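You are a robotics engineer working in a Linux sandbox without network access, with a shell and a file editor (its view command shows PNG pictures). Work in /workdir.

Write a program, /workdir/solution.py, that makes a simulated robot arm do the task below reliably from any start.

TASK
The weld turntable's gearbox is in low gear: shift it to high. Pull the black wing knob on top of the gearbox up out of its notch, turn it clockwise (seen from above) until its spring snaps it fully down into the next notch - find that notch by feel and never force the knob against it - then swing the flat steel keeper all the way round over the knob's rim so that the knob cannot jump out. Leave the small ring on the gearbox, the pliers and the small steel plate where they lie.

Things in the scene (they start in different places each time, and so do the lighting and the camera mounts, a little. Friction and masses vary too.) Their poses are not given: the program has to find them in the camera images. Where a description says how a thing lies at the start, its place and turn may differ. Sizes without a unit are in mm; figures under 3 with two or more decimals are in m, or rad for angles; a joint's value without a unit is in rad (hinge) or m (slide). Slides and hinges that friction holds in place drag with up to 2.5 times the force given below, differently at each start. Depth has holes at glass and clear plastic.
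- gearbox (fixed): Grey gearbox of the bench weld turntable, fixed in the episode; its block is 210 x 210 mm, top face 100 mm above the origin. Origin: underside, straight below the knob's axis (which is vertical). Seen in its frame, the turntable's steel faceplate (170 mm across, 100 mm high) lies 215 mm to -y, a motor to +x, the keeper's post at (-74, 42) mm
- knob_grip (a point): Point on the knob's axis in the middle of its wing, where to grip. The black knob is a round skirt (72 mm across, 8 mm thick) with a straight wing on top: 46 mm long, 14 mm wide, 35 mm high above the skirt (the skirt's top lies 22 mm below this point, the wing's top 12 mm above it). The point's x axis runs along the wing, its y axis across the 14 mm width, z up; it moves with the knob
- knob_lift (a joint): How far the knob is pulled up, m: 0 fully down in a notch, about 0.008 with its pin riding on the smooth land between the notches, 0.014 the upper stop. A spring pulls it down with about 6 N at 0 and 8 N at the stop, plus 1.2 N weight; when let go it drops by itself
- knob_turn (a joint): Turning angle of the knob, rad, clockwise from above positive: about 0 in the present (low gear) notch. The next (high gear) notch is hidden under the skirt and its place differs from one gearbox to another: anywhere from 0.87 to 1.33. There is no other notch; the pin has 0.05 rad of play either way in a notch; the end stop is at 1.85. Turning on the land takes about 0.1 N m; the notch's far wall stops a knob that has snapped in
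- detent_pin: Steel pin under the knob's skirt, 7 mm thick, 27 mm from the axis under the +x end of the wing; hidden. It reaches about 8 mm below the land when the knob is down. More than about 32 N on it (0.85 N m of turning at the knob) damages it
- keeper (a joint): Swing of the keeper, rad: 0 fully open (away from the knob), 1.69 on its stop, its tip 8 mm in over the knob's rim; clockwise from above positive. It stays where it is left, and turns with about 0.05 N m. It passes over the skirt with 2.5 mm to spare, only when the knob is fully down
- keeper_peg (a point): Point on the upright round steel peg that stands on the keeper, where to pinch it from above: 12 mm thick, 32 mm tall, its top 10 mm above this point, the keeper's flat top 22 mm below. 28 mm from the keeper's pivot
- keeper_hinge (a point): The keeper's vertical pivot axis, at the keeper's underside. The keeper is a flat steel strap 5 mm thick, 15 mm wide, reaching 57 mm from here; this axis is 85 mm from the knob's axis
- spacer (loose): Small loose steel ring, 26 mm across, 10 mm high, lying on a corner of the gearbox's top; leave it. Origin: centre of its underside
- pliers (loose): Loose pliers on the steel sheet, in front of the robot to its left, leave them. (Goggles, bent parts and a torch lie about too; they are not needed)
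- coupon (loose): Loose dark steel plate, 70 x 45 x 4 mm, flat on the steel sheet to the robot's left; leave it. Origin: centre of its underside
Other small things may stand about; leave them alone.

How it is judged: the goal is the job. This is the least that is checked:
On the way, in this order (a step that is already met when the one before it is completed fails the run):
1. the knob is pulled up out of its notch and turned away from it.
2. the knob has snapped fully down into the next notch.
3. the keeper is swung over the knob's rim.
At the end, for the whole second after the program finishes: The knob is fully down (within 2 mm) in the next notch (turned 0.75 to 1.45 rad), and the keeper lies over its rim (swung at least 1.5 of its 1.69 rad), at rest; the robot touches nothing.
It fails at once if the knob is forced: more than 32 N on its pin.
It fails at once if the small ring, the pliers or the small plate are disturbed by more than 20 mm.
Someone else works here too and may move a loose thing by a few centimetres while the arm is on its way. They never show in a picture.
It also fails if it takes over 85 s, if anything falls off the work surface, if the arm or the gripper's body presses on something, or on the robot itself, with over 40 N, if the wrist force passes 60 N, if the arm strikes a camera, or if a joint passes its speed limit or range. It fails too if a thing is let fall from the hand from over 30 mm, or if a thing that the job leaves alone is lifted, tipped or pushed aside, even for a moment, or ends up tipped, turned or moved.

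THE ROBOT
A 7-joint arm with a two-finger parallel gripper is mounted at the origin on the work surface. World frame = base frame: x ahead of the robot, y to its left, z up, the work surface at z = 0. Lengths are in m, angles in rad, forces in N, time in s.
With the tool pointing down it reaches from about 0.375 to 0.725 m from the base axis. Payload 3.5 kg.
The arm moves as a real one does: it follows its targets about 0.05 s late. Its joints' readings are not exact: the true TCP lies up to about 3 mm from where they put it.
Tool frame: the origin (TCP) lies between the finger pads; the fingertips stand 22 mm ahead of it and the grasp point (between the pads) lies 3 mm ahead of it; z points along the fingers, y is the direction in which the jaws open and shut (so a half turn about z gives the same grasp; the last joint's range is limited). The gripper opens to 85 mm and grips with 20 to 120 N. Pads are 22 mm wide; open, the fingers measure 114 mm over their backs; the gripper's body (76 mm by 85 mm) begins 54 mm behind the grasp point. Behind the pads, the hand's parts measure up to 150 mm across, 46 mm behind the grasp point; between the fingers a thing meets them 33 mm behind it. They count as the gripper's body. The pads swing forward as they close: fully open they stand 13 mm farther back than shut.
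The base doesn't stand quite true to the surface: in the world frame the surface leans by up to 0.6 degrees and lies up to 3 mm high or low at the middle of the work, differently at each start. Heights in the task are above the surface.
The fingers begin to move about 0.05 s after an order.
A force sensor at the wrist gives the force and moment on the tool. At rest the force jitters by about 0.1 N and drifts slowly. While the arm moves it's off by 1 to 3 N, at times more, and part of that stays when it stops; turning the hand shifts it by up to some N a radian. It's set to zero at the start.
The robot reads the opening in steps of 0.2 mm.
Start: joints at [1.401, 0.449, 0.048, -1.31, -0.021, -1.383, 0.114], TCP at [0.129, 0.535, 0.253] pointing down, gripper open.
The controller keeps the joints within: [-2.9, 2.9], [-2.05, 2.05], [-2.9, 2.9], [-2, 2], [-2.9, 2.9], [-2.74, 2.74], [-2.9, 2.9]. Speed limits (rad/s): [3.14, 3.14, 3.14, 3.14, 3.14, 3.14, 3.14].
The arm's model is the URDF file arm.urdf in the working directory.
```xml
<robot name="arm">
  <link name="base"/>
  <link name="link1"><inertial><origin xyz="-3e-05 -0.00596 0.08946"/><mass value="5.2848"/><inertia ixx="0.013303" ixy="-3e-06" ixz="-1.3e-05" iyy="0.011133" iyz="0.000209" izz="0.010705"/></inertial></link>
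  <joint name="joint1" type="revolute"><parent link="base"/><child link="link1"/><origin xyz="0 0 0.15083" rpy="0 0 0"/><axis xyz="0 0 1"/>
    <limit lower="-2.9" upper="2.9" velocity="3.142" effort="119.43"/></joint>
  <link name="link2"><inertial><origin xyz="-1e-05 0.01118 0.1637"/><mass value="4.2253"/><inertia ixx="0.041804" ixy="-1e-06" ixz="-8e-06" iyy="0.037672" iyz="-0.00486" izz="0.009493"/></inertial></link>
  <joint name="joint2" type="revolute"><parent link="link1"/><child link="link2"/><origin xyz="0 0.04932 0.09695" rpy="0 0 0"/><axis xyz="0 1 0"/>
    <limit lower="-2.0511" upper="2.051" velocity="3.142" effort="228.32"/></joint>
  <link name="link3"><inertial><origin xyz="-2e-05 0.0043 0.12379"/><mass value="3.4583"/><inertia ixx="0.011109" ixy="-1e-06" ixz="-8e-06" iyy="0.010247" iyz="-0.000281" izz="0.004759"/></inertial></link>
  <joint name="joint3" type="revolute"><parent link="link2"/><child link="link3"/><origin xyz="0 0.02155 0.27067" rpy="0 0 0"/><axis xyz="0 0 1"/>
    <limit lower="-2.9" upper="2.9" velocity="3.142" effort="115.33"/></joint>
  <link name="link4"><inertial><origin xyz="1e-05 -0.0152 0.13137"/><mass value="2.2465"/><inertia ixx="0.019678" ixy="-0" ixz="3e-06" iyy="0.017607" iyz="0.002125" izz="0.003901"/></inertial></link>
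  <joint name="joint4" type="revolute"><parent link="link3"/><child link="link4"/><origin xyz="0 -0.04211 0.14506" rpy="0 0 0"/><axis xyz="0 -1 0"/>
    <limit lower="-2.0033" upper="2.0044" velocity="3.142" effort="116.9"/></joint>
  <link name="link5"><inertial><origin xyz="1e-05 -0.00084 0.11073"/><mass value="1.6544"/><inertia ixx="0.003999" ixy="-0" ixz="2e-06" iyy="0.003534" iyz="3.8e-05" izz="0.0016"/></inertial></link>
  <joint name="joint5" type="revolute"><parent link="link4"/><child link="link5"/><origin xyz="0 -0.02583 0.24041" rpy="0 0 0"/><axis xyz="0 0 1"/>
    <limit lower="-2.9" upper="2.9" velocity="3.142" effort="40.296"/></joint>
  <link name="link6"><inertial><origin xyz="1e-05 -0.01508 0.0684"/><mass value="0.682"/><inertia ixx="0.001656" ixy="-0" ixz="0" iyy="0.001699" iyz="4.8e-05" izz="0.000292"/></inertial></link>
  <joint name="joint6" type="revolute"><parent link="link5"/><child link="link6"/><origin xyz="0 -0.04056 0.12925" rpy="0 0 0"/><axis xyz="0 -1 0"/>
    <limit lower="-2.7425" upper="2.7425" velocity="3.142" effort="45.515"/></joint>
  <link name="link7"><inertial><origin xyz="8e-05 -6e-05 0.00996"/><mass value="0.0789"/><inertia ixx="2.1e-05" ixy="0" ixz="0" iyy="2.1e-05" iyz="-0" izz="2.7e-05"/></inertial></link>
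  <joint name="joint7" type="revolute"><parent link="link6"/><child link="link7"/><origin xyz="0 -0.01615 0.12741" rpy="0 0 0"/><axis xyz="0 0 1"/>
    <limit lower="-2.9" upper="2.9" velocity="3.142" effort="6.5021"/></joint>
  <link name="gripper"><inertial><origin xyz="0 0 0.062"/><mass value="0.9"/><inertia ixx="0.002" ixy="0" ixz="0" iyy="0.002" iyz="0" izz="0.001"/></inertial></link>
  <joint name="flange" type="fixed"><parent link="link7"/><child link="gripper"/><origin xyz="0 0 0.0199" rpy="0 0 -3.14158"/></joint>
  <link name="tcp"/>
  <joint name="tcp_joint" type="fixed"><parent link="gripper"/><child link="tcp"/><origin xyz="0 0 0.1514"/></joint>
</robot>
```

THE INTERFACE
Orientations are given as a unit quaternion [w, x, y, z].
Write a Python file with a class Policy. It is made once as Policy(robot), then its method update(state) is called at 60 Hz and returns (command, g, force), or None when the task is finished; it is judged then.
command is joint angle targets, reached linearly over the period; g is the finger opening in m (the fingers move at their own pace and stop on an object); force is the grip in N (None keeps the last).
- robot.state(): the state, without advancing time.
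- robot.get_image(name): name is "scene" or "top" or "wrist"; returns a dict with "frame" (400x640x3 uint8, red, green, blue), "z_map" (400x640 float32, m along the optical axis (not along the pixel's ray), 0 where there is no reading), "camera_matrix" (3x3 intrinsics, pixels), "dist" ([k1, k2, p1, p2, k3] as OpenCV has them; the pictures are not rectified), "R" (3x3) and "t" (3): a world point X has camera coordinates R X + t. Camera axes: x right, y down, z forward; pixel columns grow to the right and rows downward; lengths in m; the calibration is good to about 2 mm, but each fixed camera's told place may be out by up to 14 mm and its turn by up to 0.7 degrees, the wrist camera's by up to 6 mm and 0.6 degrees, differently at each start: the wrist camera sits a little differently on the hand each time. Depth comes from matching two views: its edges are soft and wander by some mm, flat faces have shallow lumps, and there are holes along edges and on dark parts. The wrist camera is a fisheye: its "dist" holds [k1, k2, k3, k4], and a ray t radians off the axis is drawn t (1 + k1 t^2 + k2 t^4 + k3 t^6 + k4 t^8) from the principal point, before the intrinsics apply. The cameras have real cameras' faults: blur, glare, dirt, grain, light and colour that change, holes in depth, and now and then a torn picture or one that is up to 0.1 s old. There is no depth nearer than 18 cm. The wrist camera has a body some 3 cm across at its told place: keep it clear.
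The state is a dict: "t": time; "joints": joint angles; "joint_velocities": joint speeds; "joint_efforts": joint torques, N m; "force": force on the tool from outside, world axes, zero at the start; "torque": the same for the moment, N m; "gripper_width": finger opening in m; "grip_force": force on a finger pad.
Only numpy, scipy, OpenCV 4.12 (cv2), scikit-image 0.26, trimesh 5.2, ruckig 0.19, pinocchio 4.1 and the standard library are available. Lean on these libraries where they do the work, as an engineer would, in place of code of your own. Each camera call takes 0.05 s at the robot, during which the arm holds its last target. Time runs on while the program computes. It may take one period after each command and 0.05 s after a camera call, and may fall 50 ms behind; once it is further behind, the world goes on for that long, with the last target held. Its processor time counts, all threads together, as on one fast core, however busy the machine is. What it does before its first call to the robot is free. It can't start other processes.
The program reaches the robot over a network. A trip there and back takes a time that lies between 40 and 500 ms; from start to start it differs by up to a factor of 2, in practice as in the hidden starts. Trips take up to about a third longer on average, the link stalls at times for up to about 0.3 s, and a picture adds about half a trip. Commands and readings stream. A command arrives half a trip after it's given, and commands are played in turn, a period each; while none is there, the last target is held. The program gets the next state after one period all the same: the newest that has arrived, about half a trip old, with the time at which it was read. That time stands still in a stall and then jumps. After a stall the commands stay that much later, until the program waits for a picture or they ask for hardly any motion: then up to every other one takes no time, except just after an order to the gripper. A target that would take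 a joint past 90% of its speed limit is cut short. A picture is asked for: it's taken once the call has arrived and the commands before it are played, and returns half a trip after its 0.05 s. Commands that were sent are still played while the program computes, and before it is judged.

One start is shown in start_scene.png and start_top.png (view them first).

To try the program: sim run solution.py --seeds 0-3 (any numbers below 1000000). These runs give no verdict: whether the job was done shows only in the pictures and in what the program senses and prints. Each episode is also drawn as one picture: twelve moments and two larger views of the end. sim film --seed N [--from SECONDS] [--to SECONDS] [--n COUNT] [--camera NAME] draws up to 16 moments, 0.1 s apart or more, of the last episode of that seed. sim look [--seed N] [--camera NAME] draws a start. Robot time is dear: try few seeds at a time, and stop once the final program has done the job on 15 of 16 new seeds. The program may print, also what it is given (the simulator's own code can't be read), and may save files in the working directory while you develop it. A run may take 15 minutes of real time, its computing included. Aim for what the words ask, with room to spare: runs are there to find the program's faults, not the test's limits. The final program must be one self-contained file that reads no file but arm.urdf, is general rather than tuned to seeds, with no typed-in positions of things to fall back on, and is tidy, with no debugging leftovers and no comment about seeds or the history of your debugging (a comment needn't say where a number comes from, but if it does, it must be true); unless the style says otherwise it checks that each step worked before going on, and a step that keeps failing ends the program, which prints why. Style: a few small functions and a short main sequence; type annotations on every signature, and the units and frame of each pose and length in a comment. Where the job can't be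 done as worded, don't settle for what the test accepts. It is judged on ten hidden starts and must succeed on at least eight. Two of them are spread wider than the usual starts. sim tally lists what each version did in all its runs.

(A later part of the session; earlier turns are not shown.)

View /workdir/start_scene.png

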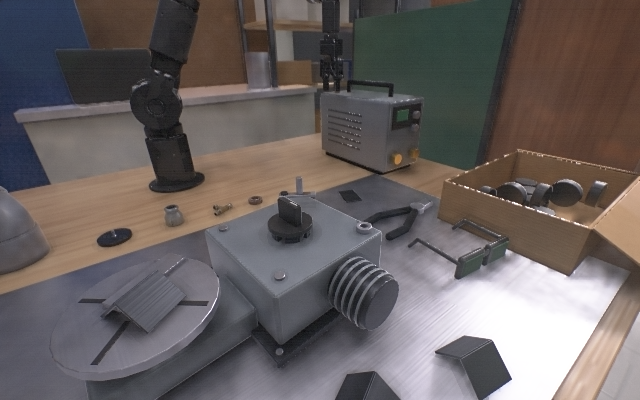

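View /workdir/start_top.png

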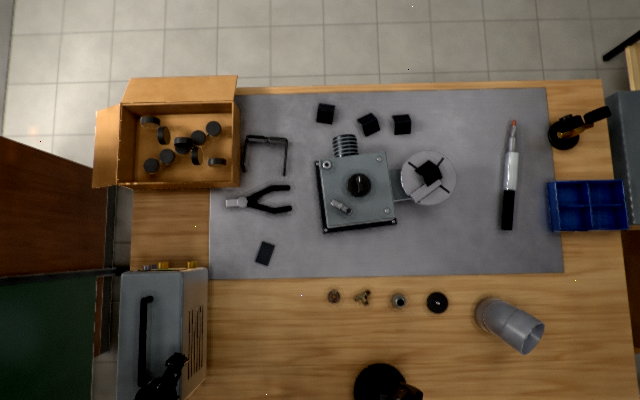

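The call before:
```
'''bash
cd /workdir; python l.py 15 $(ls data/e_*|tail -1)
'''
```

```text
data/e_1799215919.568.pk
down 12.90 [-0.00 -0.00 99.98] 0.000 [   0.99    1.83  103.22] 0.056 F [-0.75 -0.27 -0.12] T [-0.01  0.00 -0.00] 36.1 0
down 13.15 [-0.00 -0.00 96.07] 0.000 [   0.90    1.08  100.33] -0.004 F [-0.44 -0.57  0.39] T [-0.00  0.00 -0.02] 36.1 0
down 13.40 [-0.00  0.00 87.11] 0.000 [  0.24   0.21  93.80] -0.001 F [-0.56 -0.77  0.20] T [-0.00 -0.00 -0.00] 36.1 0
down 13.65 [-0.00 -0.00 75.72] 0.000 [ 0.05 -0.04 83.51] -0.000 F [-0.02 -0.38  0.25] T [-0.00 -0.00  0.01] 36.1 0
down 13.90 [  0.00   0.00  64.49] 0.000 [ 0.00 -0.05 71.82] -0.000 F [-0.29 -0.28  0.33] T [-0.01 -0.01 -0.00] 36.1 0
down 14.15 [-0.00  0.00 56.06] -0.000 [-0.02 -0.04 61.22] 0.000 F [ 0.02 -0.52  0.27] T [-0.01  0.01 -0.00] 36.1 0
down 14.40 [  0.00   0.00  53.00] 0.000 [-0.03 -0.04 54.28] 0.000 F [-0.38 -0.59  0.12] T [-0.00  0.00 -0.00] 36.1 0
down 14.65 [  0.00   0.00  53.00] 0.000 [-0.00 -0.04 52.97] 0.000 F [-0.33 -0.43  0.16] T [-0.00 -0.00 -0.00] 36.1 0
down 14.90 [  0.00   0.00  53.00] 0.000 [-0.00 -0.05 52.97] 0.000 F [-0.38 -0.29  0.11] T [-0.01  0.02 -0.01] 36.1 0
down 15.15 [  0.00   0.00  53.00] 0.000 [-0.00 -0.05 52.97] 0.000 F [-0.50 -0.22  0.17] T [-0.01  0.00  0.00] 36.1 0
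grip 15.40 [  0.00   0.00  53.00] 0.000 [-0.01 -0.05 52.97] 0.000 F [-0.45 -0.22  0.16] T [-0.01  0.00 -0.01] 36.1 0
grip 16.07 [  0.00   0.00  53.00] 0.000 [-0.01 -0.05 52.97] 0.000 F [-0.53 -0.15  0.18] T [-0.01  0.01 -0.02] 24.0 0
grip 16.32 [  0.00   0.00  53.00] 0.000 [  0.01   0.25  53.04] 0.001 F [-0.37  3.11  5.81] T [ 0.77  0.05 -0.00] 13.5 36
grip 16.57 [  0.00   0.00  53.00] 0.000 [  0.01   0.28  53.04] 0.001 F [-0.43  2.57  5.39] T [ 0.58  0.05 -0.01] 13.5 36
grip 16.82 [  0.00   0.00  53.00] 0.000 [  0.01   0.29  53.04] 0.001 F [-0.66  2.38  5.21] T [ 0.54  0.04 -0.00] 13.5 36
grip 17.07 [  0.00   0.00  53.00] 0.000 [  0.01   0.29  53.04] 0.001 F [-0.46  2.25  5.22] T [ 0.53  0.04 -0.01] 13.5 36
lift 17.32 [  0.00   0.00  53.00] 0.000 [  0.01   0.28  53.04] 0.001 F [-0.52  2.37  5.12] T [ 0.53  0.05  0.00] 13.5 36
lift 17.79 [  0.00   0.00  53.92] 0.000 [  0.01   0.28  53.04] 0.001 F [-0.57  2.28  5.18] T [ 0.53  0.05 -0.01] 13.5 36
lift 18.04 [  0.00   0.00  56.02] 0.000 [  0.01   0.29  53.04] 0.001 F [-0.55  2.23  5.08] T [ 0.53  0.04 -0.01] 13.5 36
lift 18.29 [  0.00   0.00  58.68] 0.000 [-0.02  0.29 53.86] 0.001 F [ 2.28  2.15 -7.27] T [ 0.42 -0.56 -0.01] 13.5 34
lift 18.54 [  0.00   0.00  61.31] 0.000 [-0.03  0.24 58.26] 0.001 F [ 1.97  2.65 -8.67] T [ 0.57 -0.55 -0.02] 13.5 34
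lift 18.79 [  0.00   0.00  63.28] -0.000 [-0.05  0.21 61.66] 0.000 F [ 1.92  2.97 -8.55] T [ 0.60 -0.49 -0.04] 13.5 34
lift 19.04 [ 0.00 -0.00 64.00] 0.000 [-0.05  0.19 63.53] -0.000 F [ 1.45  2.68 -8.99] T [ 0.58 -0.45 -0.03] 13.5 34
lift 19.29 [ 0.00 -0.00 64.00] 0.000 [-0.04  0.19 63.91] -0.000 F [ 1.20  2.91 -9.09] T [ 0.59 -0.42 -0.04] 13.5 34
lift 19.54 [ 0.00 -0.00 64.00] 0.000 [-0.03  0.19 63.92] -0.000 F [ 1.09  3.07 -9.15] T [ 0.58 -0.38 -0.02] 13.5 34
lift 19.79 [ 0.00 -0.00 64.00] 0.000 [-0.03  0.19 63.93] -0.000 F [ 0.88  3.02 -9.08] T [ 0.58 -0.34 -0.03] 13.5 34
[0.0005, 0] 20.04 [ 0.00 -0.00 64.00] -0.000 [-0.02  0.19 63.94] -0.000 F [ 0.80  2.93 -9.15] T [ 0.59 -0.31 -0.03] 13.5 34
[0.0005, 0] 20.29 [ 0.27 -0.00 64.00] -0.000 [-0.01  0.19 64.00] -0.000 F [ 0.39  2.80 -9.19] T [ 0.59 -0.26 -0.02] 13.5 34
[0.0005, 0] 20.54 [ 0.50 -0.00 64.00] -0.000 [  0.07   0.19  64.38] -0.000 F [-0.85  2.47 -9.46] T [ 0.54  0.07 -0.02] 13.5 34
[0.0005, 0] 20.79 [ 0.50 -0.00 64.00] -0.000 [  0.08   0.19  64.62] -0.000 F [-0.98  2.75 -9.36] T [ 0.57  0.06 -0.02] 13.5 34
[0.0005, 0] 21.04 [ 0.50 -0.00 64.00] -0.000 [  0.08   0.19  64.66] -0.000 F [-1.00  2.76 -9.31] T [ 0.57  0.06 -0.02] 13.5 34
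[0.0005, 0] 21.29 [ 0.50 -0.00 64.00] -0.000 [  0.08   0.17  64.67] -0.000 F [-0.96  3.18 -9.33] T [ 0.68  0.06 -0.01] 13.5 34
[-0.0005, 0] 21.54 [  0.10   0.00  64.00] -0.000 [  0.10   0.16  64.29] -0.000 F [-0.94  3.56 -9.15] T [ 0.74  0.07 -0.02] 13.5 34
[-0.0005, 0] 21.79 [-0.49 -0.00 64.00] -0.000 [  0.20   0.14  64.22] -0.000 F [-3.93  3.77 -8.83] T [ 0.82  0.68 -0.00] 13.5 34
[-0.0005, 0] 22.04 [-0.50 -0.00 64.00] -0.000 [  0.09   0.14  63.49] -0.000 F [-1.53  3.15 -9.04] T [ 0.79  0.21 -0.01] 13.5 34
[-0.0005, 0] 22.29 [-0.50 -0.00 64.00] -0.000 [  0.04   0.15  63.11] -0.000 F [-0.57  3.53 -8.76] T [ 0.76  0.05 -0.01] 13.5 34
[-0.0005, 0] 22.54 [-0.50 -0.00 64.00] -0.000 [  0.00   0.15  63.72] -0.000 F [-0.74  2.83 -8.93] T [ 0.76  0.05 -0.01] 13.5 34
[0, 0.0005] 22.79 [-0.37  0.13 64.00] -0.000 [-0.01  0.15 63.94] -0.000 F [-0.85  2.84 -8.88] T [ 0.74  0.06 -0.02] 13.5 34
[0, 0.0005] 23.04 [-0.04  0.46 64.00] -0.000 [-0.01  0.13 63.95] 0.000 F [-0.77  3.51 -8.85] T [ 0.85  0.06 -0.00] 13.5 34
[0, 0.0005] 23.29 [  0.00   0.50  64.00] -0.000 [-0.01  0.13 63.95] 0.000 F [-0.79  3.42 -8.69] T [ 0.85  0.06 -0.01] 13.5 34
[0, 0.0005] 23.54 [  0.00   0.50  64.00] -0.000 [  0.01   0.12  64.30] 0.000 F [-1.10  3.44 -8.69] T [ 0.87  0.10 -0.01] 13.5 34
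[0, 0.0005] 23.79 [  0.00   0.50  64.00] -0.000 [  0.01   0.16  64.56] 0.000 F [-1.19  2.80 -8.65] T [ 0.68  0.08 -0.01] 13.5 34
[0, -0.0005] 24.04 [  0.00   0.36  64.00] -0.000 [  0.02   0.20  64.63] 0.000 F [-1.13  2.01 -8.55] T [ 0.52  0.06 -0.01] 13.5 34
[0, -0.0005] 24.24 [ 0.00 -0.32 64.00] -0.000 [  0.03   0.21  64.25] 0.000 F [-0.56  2.16 -8.48] T [ 0.50  0.02 -0.00] 13.5 34
[0, -0.0005] 24.54 [ 0.00 -0.50 64.00] 0.000 [  0.04   0.21  64.05] 0.000 F [-0.62  2.02 -8.42] T [ 0.50  0.03 -0.01] 13.5 34
[0, -0.0005] 24.79 [ 0.00 -0.50 64.00] 0.000 [  0.04   0.15  64.01] 0.000 F [-0.75  3.34 -8.48] T [ 0.82  0.05 -0.02] 13.5 34
[0, -0.0005] 25.04 [ 0.00 -0.50 64.00] 0.000 [  0.05   0.07  64.00] -0.000 F [-0.80  4.81 -8.44] T [ 1.11  0.07 -0.01] 13.5 34
[0, 0] 25.29 [-0.00 -0.48 64.00] 0.000 [  0.05   0.08  64.00] -0.000 F [-0.84  4.71 -8.63] T [ 1.11  0.08 -0.00] 13.5 34
[0, 0] 25.54 [ 0.00 -0.15 64.00] -0.000 [  0.05   0.08  64.00] -0.000 F [-0.91  4.69 -8.46] T [ 1.10  0.09 -0.01] 13.5 34
[0, 0] 25.79 [-0.00 -0.00 64.00] -0.000 [  0.05   0.08  64.00] 0.000 F [-0.96  4.69 -8.54] T [ 1.11  0.09 -0.01] 13.5 34
[0, 0] 26.04 [-0.00 -0.00 64.00] -0.000 [  0.05   0.08  64.00] 0.000 F [-0.81  4.68 -8.59] T [ 1.10  0.07 -0.01] 13.5 34
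[0, 0] 26.29 [-0.00 -0.00 64.00] -0.000 [  0.05   0.08  64.00] 0.000 F [-0.83  4.68 -8.49] T [ 1.10  0.08 -0.01] 13.5 34
turn 26.54 [  0.00   0.00  64.00] -0.000 [  0.05   0.08  64.00] 0.000 F [-0.89  4.61 -8.69] T [ 1.11  0.07 -0.01] 13.5 34
turn 26.79 [ 0.00 -0.00 64.00] 0.031 [  0.05   0.08  64.00] 0.006 F [-1.00  4.75 -8.26] T [ 1.11  0.08  0.01] 13.5 34
turn 27.04 [ 0.00 -0.00 64.00] 0.062 [  0.05   0.08  64.00] 0.037 F [-1.15  4.99 -8.84] T [ 1.12  0.09  0.01] 13.5 34
turn 27.29 [  0.00   0.00  64.00] 0.094 [  0.05   0.09  64.00] 0.069 F [-1.36  5.11 -8.91] T [ 1.13  0.10  0.01] 13.5 34
turn 27.54 [ 0.00 -0.00 64.00] 0.125 [  0.05   0.09  64.00] 0.100 F [-1.16  5.13 -8.74] T [ 1.15  0.11  0.00] 13.5 34
turn 27.79 [ 0.00 -0.00 64.00] 0.156 [  0.05   0.10  64.00] 0.131 F [-0.98  5.43 -8.76] T [ 1.16  0.10  0.01] 13.5 34
turn 28.04 [ 0.00 -0.00 64.00] 0.187 [  0.05   0.10  64.00] 0.162 F [-1.03  5.38 -9.16] T [ 1.19  0.11  0.00] 13.5 34
turn 28.29 [ 0.00 -0.00 64.00] 0.219 [  0.04   0.11  64.00] 0.193 F [-1.31  5.23 -8.81] T [ 1.19  0.11  0.01] 13.5 34
turn 28.54 [  0.00   0.00  64.00] 0.250 [  0.04   0.11  63.99] 0.225 F [-0.95  5.48 -8.84] T [ 1.21  0.11  0.03] 13.5 34
turn 28.79 [ 0.00 -0.00 64.00] 0.281 [  0.04   0.12  63.99] 0.256 F [-0.93  5.68 -8.40] T [ 1.23  0.13  0.01] 13.5 34
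turn 29.04 [ 0.00 -0.00 64.00] 0.312 [  0.04   0.12  63.99] 0.287 F [-1.39  5.58 -8.83] T [ 1.24  0.12  0.01] 13.5 34
turn 29.29 [ 0.00 -0.00 64.00] 0.344 [  0.04   0.12  63.99] 0.318 F [-1.69  5.72 -8.88] T [ 1.26  0.12  0.01] 13.5 34
turn 29.54 [ 0.00 -0.00 64.00] 0.375 [  0.04   0.13  63.99] 0.350 F [-1.33  6.05 -8.72] T [ 1.28  0.13  0.00] 13.5 34
turn 29.79 [ 0.00 -0.00 64.00] 0.406 [  0.04   0.13  63.99] 0.381 F [-1.57  5.87 -8.92] T [ 1.28  0.12  0.01] 13.5 34
turn 30.04 [ 0.00 -0.00 64.00] 0.437 [  0.04   0.14  63.99] 0.412 F [-1.52  5.82 -8.83] T [ 1.30  0.12  0.01] 13.5 34
turn 30.29 [ 0.00 -0.00 64.00] 0.469 [  0.04   0.15  63.99] 0.443 F [-1.29  6.27 -8.91] T [ 1.30  0.12  0.01] 13.5 34
turn 30.54 [ 0.00 -0.00 64.00] 0.498 [  0.04   0.15  63.99] 0.475 F [-1.51  6.35 -9.36] T [ 1.32  0.12  0.01] 13.5 34
turn 30.79 [ 0.00 -0.00 64.00] 0.498 [  0.04   0.15  63.99] 0.495 F [-1.29  6.44 -9.07] T [ 1.33  0.12  0.01] 13.5 34
turn 31.04 [ 0.00 -0.00 64.00] 0.498 [  0.04   0.15  63.99] 0.495 F [-1.41  6.31 -9.00] T [ 1.33  0.14  0.02] 13.5 34
turn 31.29 [ 0.00 -0.00 64.00] 0.498 [  0.04   0.15  63.99] 0.495 F [-1.34  6.25 -8.92] T [ 1.34  0.12 -0.00] 13.5 34
lower 31.54 [-0.00 -0.00 63.99] 0.500 [  0.04   0.15  63.99] 0.495 F [-1.26  6.26 -9.01] T [ 1.34  0.12  0.00] 13.5 34
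lower 31.79 [ 0.00 -0.00 63.81] 0.500 [  0.04   0.15  63.99] 0.497 F [-1.24  6.38 -9.01] T [ 1.33  0.12  0.01] 13.5 34
lower 32.04 [ 0.00 -0.00 63.64] 0.500 [  0.04   0.15  63.99] 0.497 F [-1.24  6.46 -8.99] T [ 1.33  0.12  0.00] 13.5 34
lower 32.29 [-0.00  0.00 63.46] 0.500 [  0.04   0.15  63.82] 0.497 F [-1.08  6.51 -9.01] T [ 1.34  0.10  0.01] 13.5 34
lower 32.54 [-0.00 -0.00 63.29] 0.500 [  0.05   0.16  63.73] 0.497 F [-1.30  6.48 -8.89] T [ 1.35  0.09 -0.00] 13.5 34
lower 32.79 [-0.00  0.00 63.11] 0.500 [  0.05   0.16  63.65] 0.497 F [-1.26  6.46 -8.89] T [ 1.35  0.09 -0.00] 13.5 34
lower 33.04 [-0.00 -0.00 62.94] 0.500 [  0.05   0.16  63.56] 0.497 F [-1.29  6.56 -8.73] T [ 1.34  0.09  0.00] 13.5 34
lower 33.29 [-0.00  0.00 62.76] 0.500 [  0.06   0.16  63.49] 0.497 F [-1.42  6.38 -8.72] T [ 1.35  0.10  0.00] 13.5 34
lower 33.54 [-0.00  0.00 62.59] 0.500 [  0.07   0.16  63.39] 0.497 F [-1.69  6.51 -8.90] T [ 1.35  0.12 -0.00] 13.5 34
lower 33.79 [-0.00 -0.00 62.41] 0.500 [  0.07   0.16  63.31] 0.497 F [-1.60  6.43 -8.59] T [ 1.34  0.13  0.00] 13.5 34
lower 34.04 [  0.00   0.00  62.24] 0.500 [  0.07   0.16  63.22] 0.497 F [-1.45  6.34 -8.76] T [ 1.34  0.12  0.01] 13.5 34
lower 34.29 [  0.00   0.00  62.06] 0.500 [  0.08   0.16  63.15] 0.497 F [-1.45  6.28 -8.74] T [ 1.35  0.13  0.01] 13.5 34
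lower 34.54 [-0.00 -0.00 61.89] 0.500 [  0.08   0.16  63.06] 0.497 F [-1.50  6.30 -8.86] T [ 1.34  0.12 -0.01] 13.5 34
lower 34.79 [-0.00 -0.00 61.71] 0.500 [  0.09   0.16  62.98] 0.497 F [-1.57  6.20 -8.81] T [ 1.36  0.13  0.01] 13.5 34
lower 35.04 [-0.00 -0.00 61.54] 0.500 [  0.09   0.16  62.89] 0.497 F [-1.55  6.24 -8.87] T [ 1.36  0.13  0.00] 13.5 34
lower 35.29 [-0.00 -0.00 61.36] 0.500 [  0.09   0.17  62.81] 0.497 F [-1.62  6.27 -8.81] T [ 1.35  0.13  0.01] 13.5 34
lower 35.54 [-0.00 -0.00 61.19] 0.500 [  0.10   0.17  62.72] 0.497 F [-1.54  6.22 -8.93] T [ 1.35  0.12  0.01] 13.5 34
lower 35.79 [-0.00 -0.00 61.01] 0.500 [  0.10   0.17  62.64] 0.497 F [-1.32  6.26 -8.82] T [ 1.36  0.12  0.01] 13.5 34
lower 36.04 [-0.00 -0.00 60.84] 0.500 [  0.09   0.17  62.47] 0.497 F [-1.15  6.42 -8.77] T [ 1.34  0.09  0.00] 13.5 34
lower 36.29 [  0.00   0.00  60.66] 0.500 [  0.09   0.17  62.30] 0.497 F [-1.37  6.39 -8.66] T [ 1.34  0.09  0.01] 13.5 34
lower 36.54 [-0.00 -0.00 60.49] 0.500 [  0.09   0.17  62.26] 0.497 F [-1.83  6.42 -7.59] T [ 1.35  0.15  0.00] 13.5 34
lower 36.79 [-0.00 -0.00 60.31] 0.500 [  0.09   0.18  62.23] 0.497 F [-2.07  6.62 -6.65] T [ 1.37  0.22 -0.00] 13.5 34
lower 37.04 [-0.00  0.00 60.14] 0.500 [  0.09   0.17  62.20] 0.497 F [-2.59  6.70 -5.42] T [ 1.38  0.29  0.00] 13.5 35
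lower 37.29 [-0.00  0.00 59.96] 0.500 [  0.09   0.18  62.17] 0.497 F [-3.01  6.81 -4.23] T [ 1.41  0.37 -0.00] 13.5 35
lower 37.54 [-0.00 -0.00 59.79] 0.500 [  0.08   0.19  62.14] 0.497 F [-3.53  7.09 -3.08] T [ 1.42  0.45  0.00] 13.5 35
lower 37.79 [-0.00 -0.00 59.61] 0.500 [  0.08   0.19  62.12] 0.497 F [-3.79  7.14 -1.74] T [ 1.44  0.53  0.00] 13.5 35
lower 38.04 [-0.00 -0.00 59.44] 0.500 [  0.08   0.19  62.10] 0.497 F [-4.38  7.25 -0.56] T [ 1.46  0.62  0.01] 13.5 35
lower 38.29 [ 0.00 -0.00 59.26] 0.500 [  0.08   0.19  62.07] 0.497 F [-4.83  7.37  0.51] T [ 1.47  0.67  0.01] 13.5 36
lower 38.54 [-0.00  0.00 59.09] 0.500 [  0.08   0.20  62.05] 0.497 F [-5.27  7.49  1.80] T [ 1.50  0.77 -0.00] 13.5 36
back 38.79 [  0.00   0.00  58.94] 0.500 [  0.07   0.20  62.03] 0.497 F [-5.85  7.64  3.13] T [ 1.52  0.85  0.00] 13.5 36
back 39.04 [-0.00  0.00 59.24] 0.500 [  0.08   0.20  62.01] 0.497 F [-5.98  7.77  3.64] T [ 1.53  0.89  0.01] 13.5 36
back 39.29 [-0.00 -0.00 59.44] 0.500 [  0.08   0.20  62.02] 0.497 F [-6.00  7.70  3.69] T [ 1.53  0.89  0.00] 13.5 36
back 39.54 [-0.00 -0.00 59.44] 0.500 [  0.08   0.20  62.01] 0.497 F [-6.14  7.76  3.75] T [ 1.53  0.89  0.01] 13.5 36
back 39.79 [-0.00 -0.00 59.44] 0.500 [  0.08   0.20  62.02] 0.497 F [-5.98  7.75  3.62] T [ 1.53  0.89 -0.00] 13.5 36
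back 40.04 [-0.00 -0.00 59.44] 0.500 [  0.08   0.21  62.01] 0.497 F [-6.22  7.67  3.58] T [ 1.53  0.89  0.01] 13.5 36
seek 40.29 [-0.00  0.00 59.44] 0.502 [  0.08   0.20  62.01] 0.497 F [-6.07  7.68  3.67] T [ 1.53  0.89 -0.00] 13.5 36
seek 40.54 [-0.00  0.00 59.44] 0.517 [  0.10   0.22  62.01] 0.503 F [-5.75  7.90  3.18] T [ 1.56  0.75  0.06] 13.5 36
seek 40.79 [-0.00  0.00 59.44] 0.532 [  0.10   0.22  62.01] 0.518 F [-5.37  8.31  3.19] T [ 1.56  0.74  0.06] 13.5 36
seek 41.04 [-0.00  0.00 59.44] 0.547 [  0.10   0.22  62.01] 0.533 F [-5.19  7.82  3.18] T [ 1.58  0.73  0.07] 13.5 36
seek 41.29 [-0.00  0.00 59.44] 0.562 [  0.10   0.23  62.01] 0.548 F [-5.23  7.95  3.24] T [ 1.58  0.74  0.06] 13.5 36
seek 41.54 [-0.00  0.00 59.44] 0.577 [  0.10   0.23  62.02] 0.563 F [-4.87  7.65  3.21] T [ 1.59  0.74  0.07] 13.5 36
seek 41.79 [-0.00  0.00 59.44] 0.592 [  0.10   0.23  62.02] 0.578 F [-5.40  8.13  3.03] T [ 1.58  0.73  0.06] 13.5 36
seek 42.04 [-0.00  0.00 59.44] 0.607 [  0.10   0.24  62.02] 0.593 F [-5.39  8.33  3.48] T [ 1.59  0.72  0.06] 13.5 36
seek 42.29 [-0.00  0.00 59.44] 0.622 [  0.10   0.24  62.02] 0.608 F [-5.30  8.16  3.86] T [ 1.60  0.72  0.07] 13.5 36
seek 42.54 [-0.00  0.00 59.44] 0.637 [  0.11   0.24  62.02] 0.623 F [-5.04  8.26  3.74] T [ 1.62  0.72  0.07] 13.5 36
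seek 42.79 [-0.00  0.00 59.44] 0.652 [  0.11   0.25  62.02] 0.638 F [-5.32  8.39  3.42] T [ 1.62  0.71  0.07] 13.5 36
seek 43.04 [-0.00 -0.00 59.44] 0.667 [  0.10   0.25  62.01] 0.653 F [-5.39  8.10  3.60] T [ 1.64  0.72  0.06] 13.5 36
seek 43.29 [-0.00  0.00 59.44] 0.682 [  0.11   0.25  62.02] 0.668 F [-5.38  8.13  3.28] T [ 1.63  0.71  0.06] 13.5 36
seek 43.54 [-0.00  0.00 59.44] 0.697 [  0.11   0.25  62.02] 0.683 F [-4.96  8.52  3.73] T [ 1.64  0.71  0.06] 13.5 36
seek 43.79 [-0.00  0.00 59.44] 0.712 [  0.11   0.26  62.02] 0.698 F [-4.63  8.50  3.85] T [ 1.64  0.70  0.07] 13.5 36
seek 44.04 [-0.00  0.00 59.44] 0.727 [  0.11   0.26  62.02] 0.713 F [-5.03  8.45  3.21] T [ 1.65  0.68  0.07] 13.5 36
seek 44.29 [-0.00  0.00 59.44] 0.742 [  0.11   0.26  62.02] 0.728 F [-4.69  8.49  3.22] T [ 1.66  0.67  0.07] 13.5 36
seek 44.54 [-0.00  0.00 59.44] 0.757 [  0.11   0.27  62.02] 0.743 F [-5.14  8.45  3.30] T [ 1.66  0.67  0.06] 13.5 36
seek 44.79 [-0.00  0.00 59.44] 0.772 [  0.11   0.27  62.02] 0.758 F [-4.86  8.95  3.57] T [ 1.65  0.68  0.07] 13.5 36
seek 45.04 [-0.00  0.00 59.44] 0.787 [  0.11   0.27  62.02] 0.773 F [-5.04  8.75  3.54] T [ 1.67  0.67  0.05] 13.5 36
seek 45.29 [-0.00  0.00 59.44] 0.802 [  0.11   0.27  62.02] 0.788 F [-4.91  9.02  3.39] T [ 1.68  0.66  0.07] 13.5 36
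seek 45.54 [-0.00  0.00 59.44] 0.817 [  0.12   0.28  62.02] 0.803 F [-4.50  8.72  3.13] T [ 1.69  0.64  0.07] 13.5 36
seek 45.79 [-0.00  0.00 59.44] 0.832 [  0.12   0.28  62.02] 0.818 F [-4.74  8.96  3.32] T [ 1.70  0.64  0.06] 13.5 36
seek 46.04 [-0.00  0.00 59.44] 0.847 [  0.12   0.28  62.02] 0.833 F [-4.30  8.70  3.24] T [ 1.71  0.62  0.07] 13.5 36
seek 46.29 [-0.00  0.00 59.44] 0.862 [  0.12   0.28  62.02] 0.848 F [-4.45  8.87  3.06] T [ 1.71  0.62  0.06] 13.5 36
seek 46.54 [-0.00  0.00 59.44] 0.877 [  0.12   0.29  62.02] 0.863 F [-4.43  9.26  3.12] T [ 1.72  0.63  0.06] 13.5 36
seek 46.79 [-0.00  0.00 59.44] 0.892 [  0.12   0.29  62.02] 0.878 F [-4.61  9.02  3.35] T [ 1.73  0.60  0.07] 13.5 36
seek 47.04 [-0.00  0.00 59.44] 0.907 [  0.13   0.29  62.02] 0.893 F [-4.10  9.07  3.37] T [ 1.74  0.59  0.06] 13.5 36
seek 47.29 [-0.00  0.00 59.44] 0.922 [  0.13   0.30  62.02] 0.908 F [-4.34  9.08  3.30] T [ 1.75  0.58  0.07] 13.5 36
seek 47.54 [-0.00  0.00 59.44] 0.937 [  0.13   0.30  62.02] 0.923 F [-4.44  8.91  3.40] T [ 1.74  0.58  0.07] 13.5 36
seek 47.79 [-0.00  0.00 59.44] 0.952 [  0.13   0.30  62.02] 0.938 F [-4.28  9.42  3.18] T [ 1.75  0.56  0.06] 13.5 36
seek 48.04 [-0.00  0.00 59.44] 0.967 [  0.13   0.30  62.02] 0.953 F [-3.90  9.43  3.36] T [ 1.74  0.56  0.06] 13.5 36
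seek 48.29 [-0.00  0.00 59.44] 0.982 [  0.13   0.31  62.02] 0.968 F [-3.74  9.62  3.08] T [ 1.76  0.55  0.07] 13.5 36
seek 48.54 [-0.00  0.00 59.44] 0.997 [  0.14   0.31  62.02] 0.983 F [-4.01  9.05  3.43] T [ 1.77  0.55  0.08] 13.5 36
seek 48.79 [-0.00  0.00 59.44] 1.012 [  0.14   0.31  62.02] 0.998 F [-3.97  9.63  3.17] T [ 1.76  0.52  0.06] 13.5 36
seek 49.04 [-0.00  0.00 59.44] 1.027 [  0.14   0.31  62.02] 1.013 F [-3.81  9.84  3.08] T [ 1.78  0.51  0.07] 13.5 36
seek 49.29 [-0.00  0.00 59.44] 1.042 [  0.14   0.31  62.02] 1.028 F [-3.79  9.69  2.89] T [ 1.76  0.51  0.06] 13.5 36
seek 49.54 [-0.00  0.00 59.44] 1.057 [  0.14   0.31  62.02] 1.043 F [-3.50  9.45  3.16] T [ 1.78  0.51  0.05] 13.5 36
seek 49.79 [-0.00  0.00 59.44] 1.072 [  0.13   0.31  62.01] 1.058 F [-3.75  9.81  2.35] T [ 1.76  0.48  0.04] 13.5 36
seek 50.04 [-0.00  0.00 59.44] 1.087 [  0.14   0.30  61.98] 1.073 F [-3.81  8.91  1.12] T [ 1.74  0.49  0.01] 13.5 36
seek 50.29 [-0.00  0.00 59.44] 1.102 [  0.14   0.29  61.94] 1.088 F [-3.31  9.16 -0.64] T [ 1.71  0.43 -0.01] 13.5 35
seek 50.54 [-0.00  0.00 59.44] 1.117 [  0.14   0.28  61.82] 1.107 F [-3.14  8.65 -2.83] T [ 1.66  0.43 -0.02] 13.5 35
seek 50.79 [-0.00  0.00 59.44] 1.132 [  0.15   0.28  61.65] 1.122 F [-2.65  8.46 -4.38] T [ 1.64  0.40 -0.03] 13.5 35
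seek 51.04 [-0.00  0.00 59.44] 1.147 [  0.14   0.27  61.41] 1.137 F [-2.25  8.34 -5.42] T [ 1.60  0.27 -0.04] 13.5 35
seek 51.29 [-0.00  0.00 59.44] 1.162 [  0.15   0.28  61.19] 1.152 F [-1.72  8.03 -7.66] T [ 1.59  0.15 -0.02] 13.5 34
seek 51.54 [-0.00  0.00 59.44] 1.177 [  0.16   0.28  61.04] 1.163 F [-1.08  7.94 -8.22] T [ 1.58  0.12  0.00] 13.5 34
seek 51.79 [-0.00  0.00 59.44] 1.192 [  0.17   0.28  60.97] 1.178 F [-1.82  7.86 -8.63] T [ 1.59  0.11  0.01] 13.5 34
seek 52.04 [-0.00  0.00 59.44] 1.207 [  0.17   0.28  60.97] 1.193 F [-1.24  7.99 -8.12] T [ 1.59  0.12 -0.00] 13.5 34
seek 52.29 [-0.00  0.00 59.44] 1.222 [  0.17   0.29  60.97] 1.208 F [-1.30  8.13 -8.52] T [ 1.59  0.12  0.00] 13.5 34
seek 52.54 [-0.00  0.00 59.44] 1.237 [  0.17   0.29  60.97] 1.223 F [-1.40  7.72 -8.47] T [ 1.59  0.11  0.01] 13.5 34
seek 52.79 [-0.00  0.00 59.44] 1.252 [  0.17   0.29  60.97] 1.238 F [-1.64  7.69 -8.40] T [ 1.61  0.11  0.01] 13.5 34
seek 53.04 [-0.00  0.00 59.44] 1.267 [  0.17   0.29  60.97] 1.253 F [-1.52  7.64 -8.64] T [ 1.61  0.12  0.01] 13.5 34
seek 53.29 [-0.00  0.00 59.44] 1.282 [  0.17   0.29  60.97] 1.268 F [-1.75  7.96 -8.60] T [ 1.62  0.12  0.01] 13.5 34
seek 53.54 [-0.00  0.00 59.44] 1.297 [  0.18   0.29  60.97] 1.283 F [-1.50  8.26 -9.11] T [ 1.61  0.11  0.00] 13.5 34
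seek 53.79 [-0.00  0.00 59.44] 1.312 [  0.18   0.29  60.97] 1.298 F [-1.26  8.38 -8.58] T [ 1.61  0.12 -0.01] 13.5 34
seek 54.04 [-0.00  0.00 59.44] 1.327 [  0.18   0.30  60.97] 1.313 F [-1.56  7.99 -8.08] T [ 1.62  0.12  0.01] 13.5 34
seek 54.29 [-0.00  0.00 59.44] 1.342 [  0.18   0.29  60.97] 1.328 F [-1.78  8.01 -8.29] T [ 1.62  0.12  0.00] 13.5 34
seek 54.54 [-0.00  0.00 59.44] 1.357 [  0.21   0.31  61.00] 1.343 F [-1.49  8.12 -7.08] T [ 1.64  0.13  0.07] 13.5 34
seek 54.79 [-0.00  0.00 59.44] 1.372 [  0.25   0.33  61.06] 1.357 F [-1.88  8.64 -4.26] T [ 1.68  0.12  0.16] 13.5 35
seek 55.04 [-0.00  0.00 59.44] 1.387 [  0.29   0.35  61.15] 1.372 F [-1.88  9.73  0.42] T [ 1.78  0.18  0.23] 13.5 36
seek 55.29 [-0.00  0.00 59.44] 1.402 [  0.31   0.40  61.26] 1.387 F [-2.08 10.67  5.51] T [ 1.87  0.15  0.29] 13.5 36
seek 55.54 [-0.00  0.00 59.44] 1.417 [  0.35   0.42  61.36] 1.401 F [-1.83 10.91  9.26] T [ 1.95  0.17  0.36] 13.5 37
seek 55.79 [-0.00  0.00 59.44] 1.432 [  0.37   0.44  61.48] 1.416 F [-3.18 12.08 14.05] T [ 2.09  0.52  0.33] 13.5 38
seek 56.04 [-0.00  0.00 59.44] 1.447 [  0.40   0.46  61.58] 1.432 F [-6.06 12.67 16.87] T [ 2.13  0.96  0.27] 13.5 38
end 56.29 [  0.00   0.00  59.44] 1.433 [  0.41   0.48  61.66] 1.446 F [-6.25 12.67 17.59] T [ 2.07  1.17  0.22] 13.5 38
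end 56.54 [-0.00 -0.00 59.44] 1.394 [  0.32   0.44  61.61] 1.419 F [-6.16 11.93 15.12] T [ 2.01  1.09  0.00] 13.5 38
end 56.79 [-0.00 -0.00 59.44] 1.391 [  0.30   0.41  61.43] 1.388 F [-3.27  9.92  5.03] T [ 1.86  0.45  0.13] 13.5 36
end 57.04 [-0.00 -0.00 59.44] 1.391 [  0.30   0.40  61.43] 1.388 F [-3.20  9.87  4.68] T [ 1.83  0.44  0.13] 13.5 36
end 57.29 [-0.00 -0.00 59.44] 1.391 [  0.30   0.40  61.43] 1.388 F [-3.13  9.91  4.79] T [ 1.83  0.44  0.12] 13.5 36
end 57.54 [-0.00 -0.00 59.44] 1.391 [  0.30   0.41  61.43] 1.388 F [-3.30  9.87  4.71] T [ 1.84  0.44  0.11] 13.5 36
open 57.79 [-0.00 -0.00 59.44] 1.391 [  0.30   0.41  61.43] 1.388 F [-3.13  9.89  4.76] T [ 1.83  0.45  0.12] 13.5 36
open 58.04 [-0.00 -0.00 59.44] 1.391 [ 0.59 -3.49 60.95] 1.394 F [-1.41  0.19 -0.26] T [-0.00 -0.01 -0.01] 36.1 0
open 58.29 [-0.00 -0.00 59.44] 1.391 [ 0.14 -0.79 60.10] 1.391 F [-1.05  0.01 -0.10] T [ 0.01 -0.01  0.01] 36.1 0
open 58.54 [-0.00 -0.00 59.44] 1.391 [ 0.01 -0.59 59.84] 1.391 F [-0.84  0.06  0.08] T [-0.01 -0.00  0.00] 36.1 0
open 58.79 [-0.00 -0.00 63.16] 1.391 [ 0.02 -0.11 59.72] 1.391 F [-1.02  0.07 -0.05] T [-0.00 -0.00 -0.00] 36.1 0
open 59.04 [ 0.00 -0.00 77.74] 1.391 [-0.87 -0.01 63.45] 1.391 F [-1.04  0.29 -0.68] T [-0.01 -0.01 -0.01] 36.1 0
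open 59.29 [ 0.00 -0.00 98.70] 1.391 [-0.12 -0.03 82.68] 1.391 F [-1.45  0.28  0.29] T [-0.01  0.00 -0.01] 36.1 0
open 59.54 [ -0.00  -0.00 120.99] 1.391 [  0.00  -0.00 105.35] 1.391 F [-1.43  0.21  0.32] T [-0.01 -0.00 -0.01] 36.1 0
open 59.79 [ -0.00  -0.00 139.60] 1.391 [  0.01  -0.02 127.23] 1.391 F [-0.75  0.38 -0.14] T [-0.01 -0.01  0.00] 36.1 0
open 60.04 [ -0.00   0.00 149.48] 1.391 [  0.01  -0.02 143.77] 1.391 F [-1.26  0.70 -0.17] T [-0.00 -0.01 -0.02] 36.1 0
open 60.29 [ -0.00  -0.00 150.00] 1.391 [  0.01  -0.02 150.08] 1.391 F [-1.12 -0.24 -0.22] T [-0.01 -0.01 -0.01] 36.1 0
open 60.54 [ -0.00  -0.00 150.00] 1.391 [ -0.01  -0.01 150.07] 1.391 F [-1.19 -0.25 -0.22] T [ 0.00 -0.01  0.00] 36.1 0
open 60.79 [ -0.00  -0.00 150.00] 1.391 [   0.00    0.10  150.06] 1.391 F [-1.11  0.02 -0.42] T [-0.01 -0.01 -0.01] 36.1 0
```

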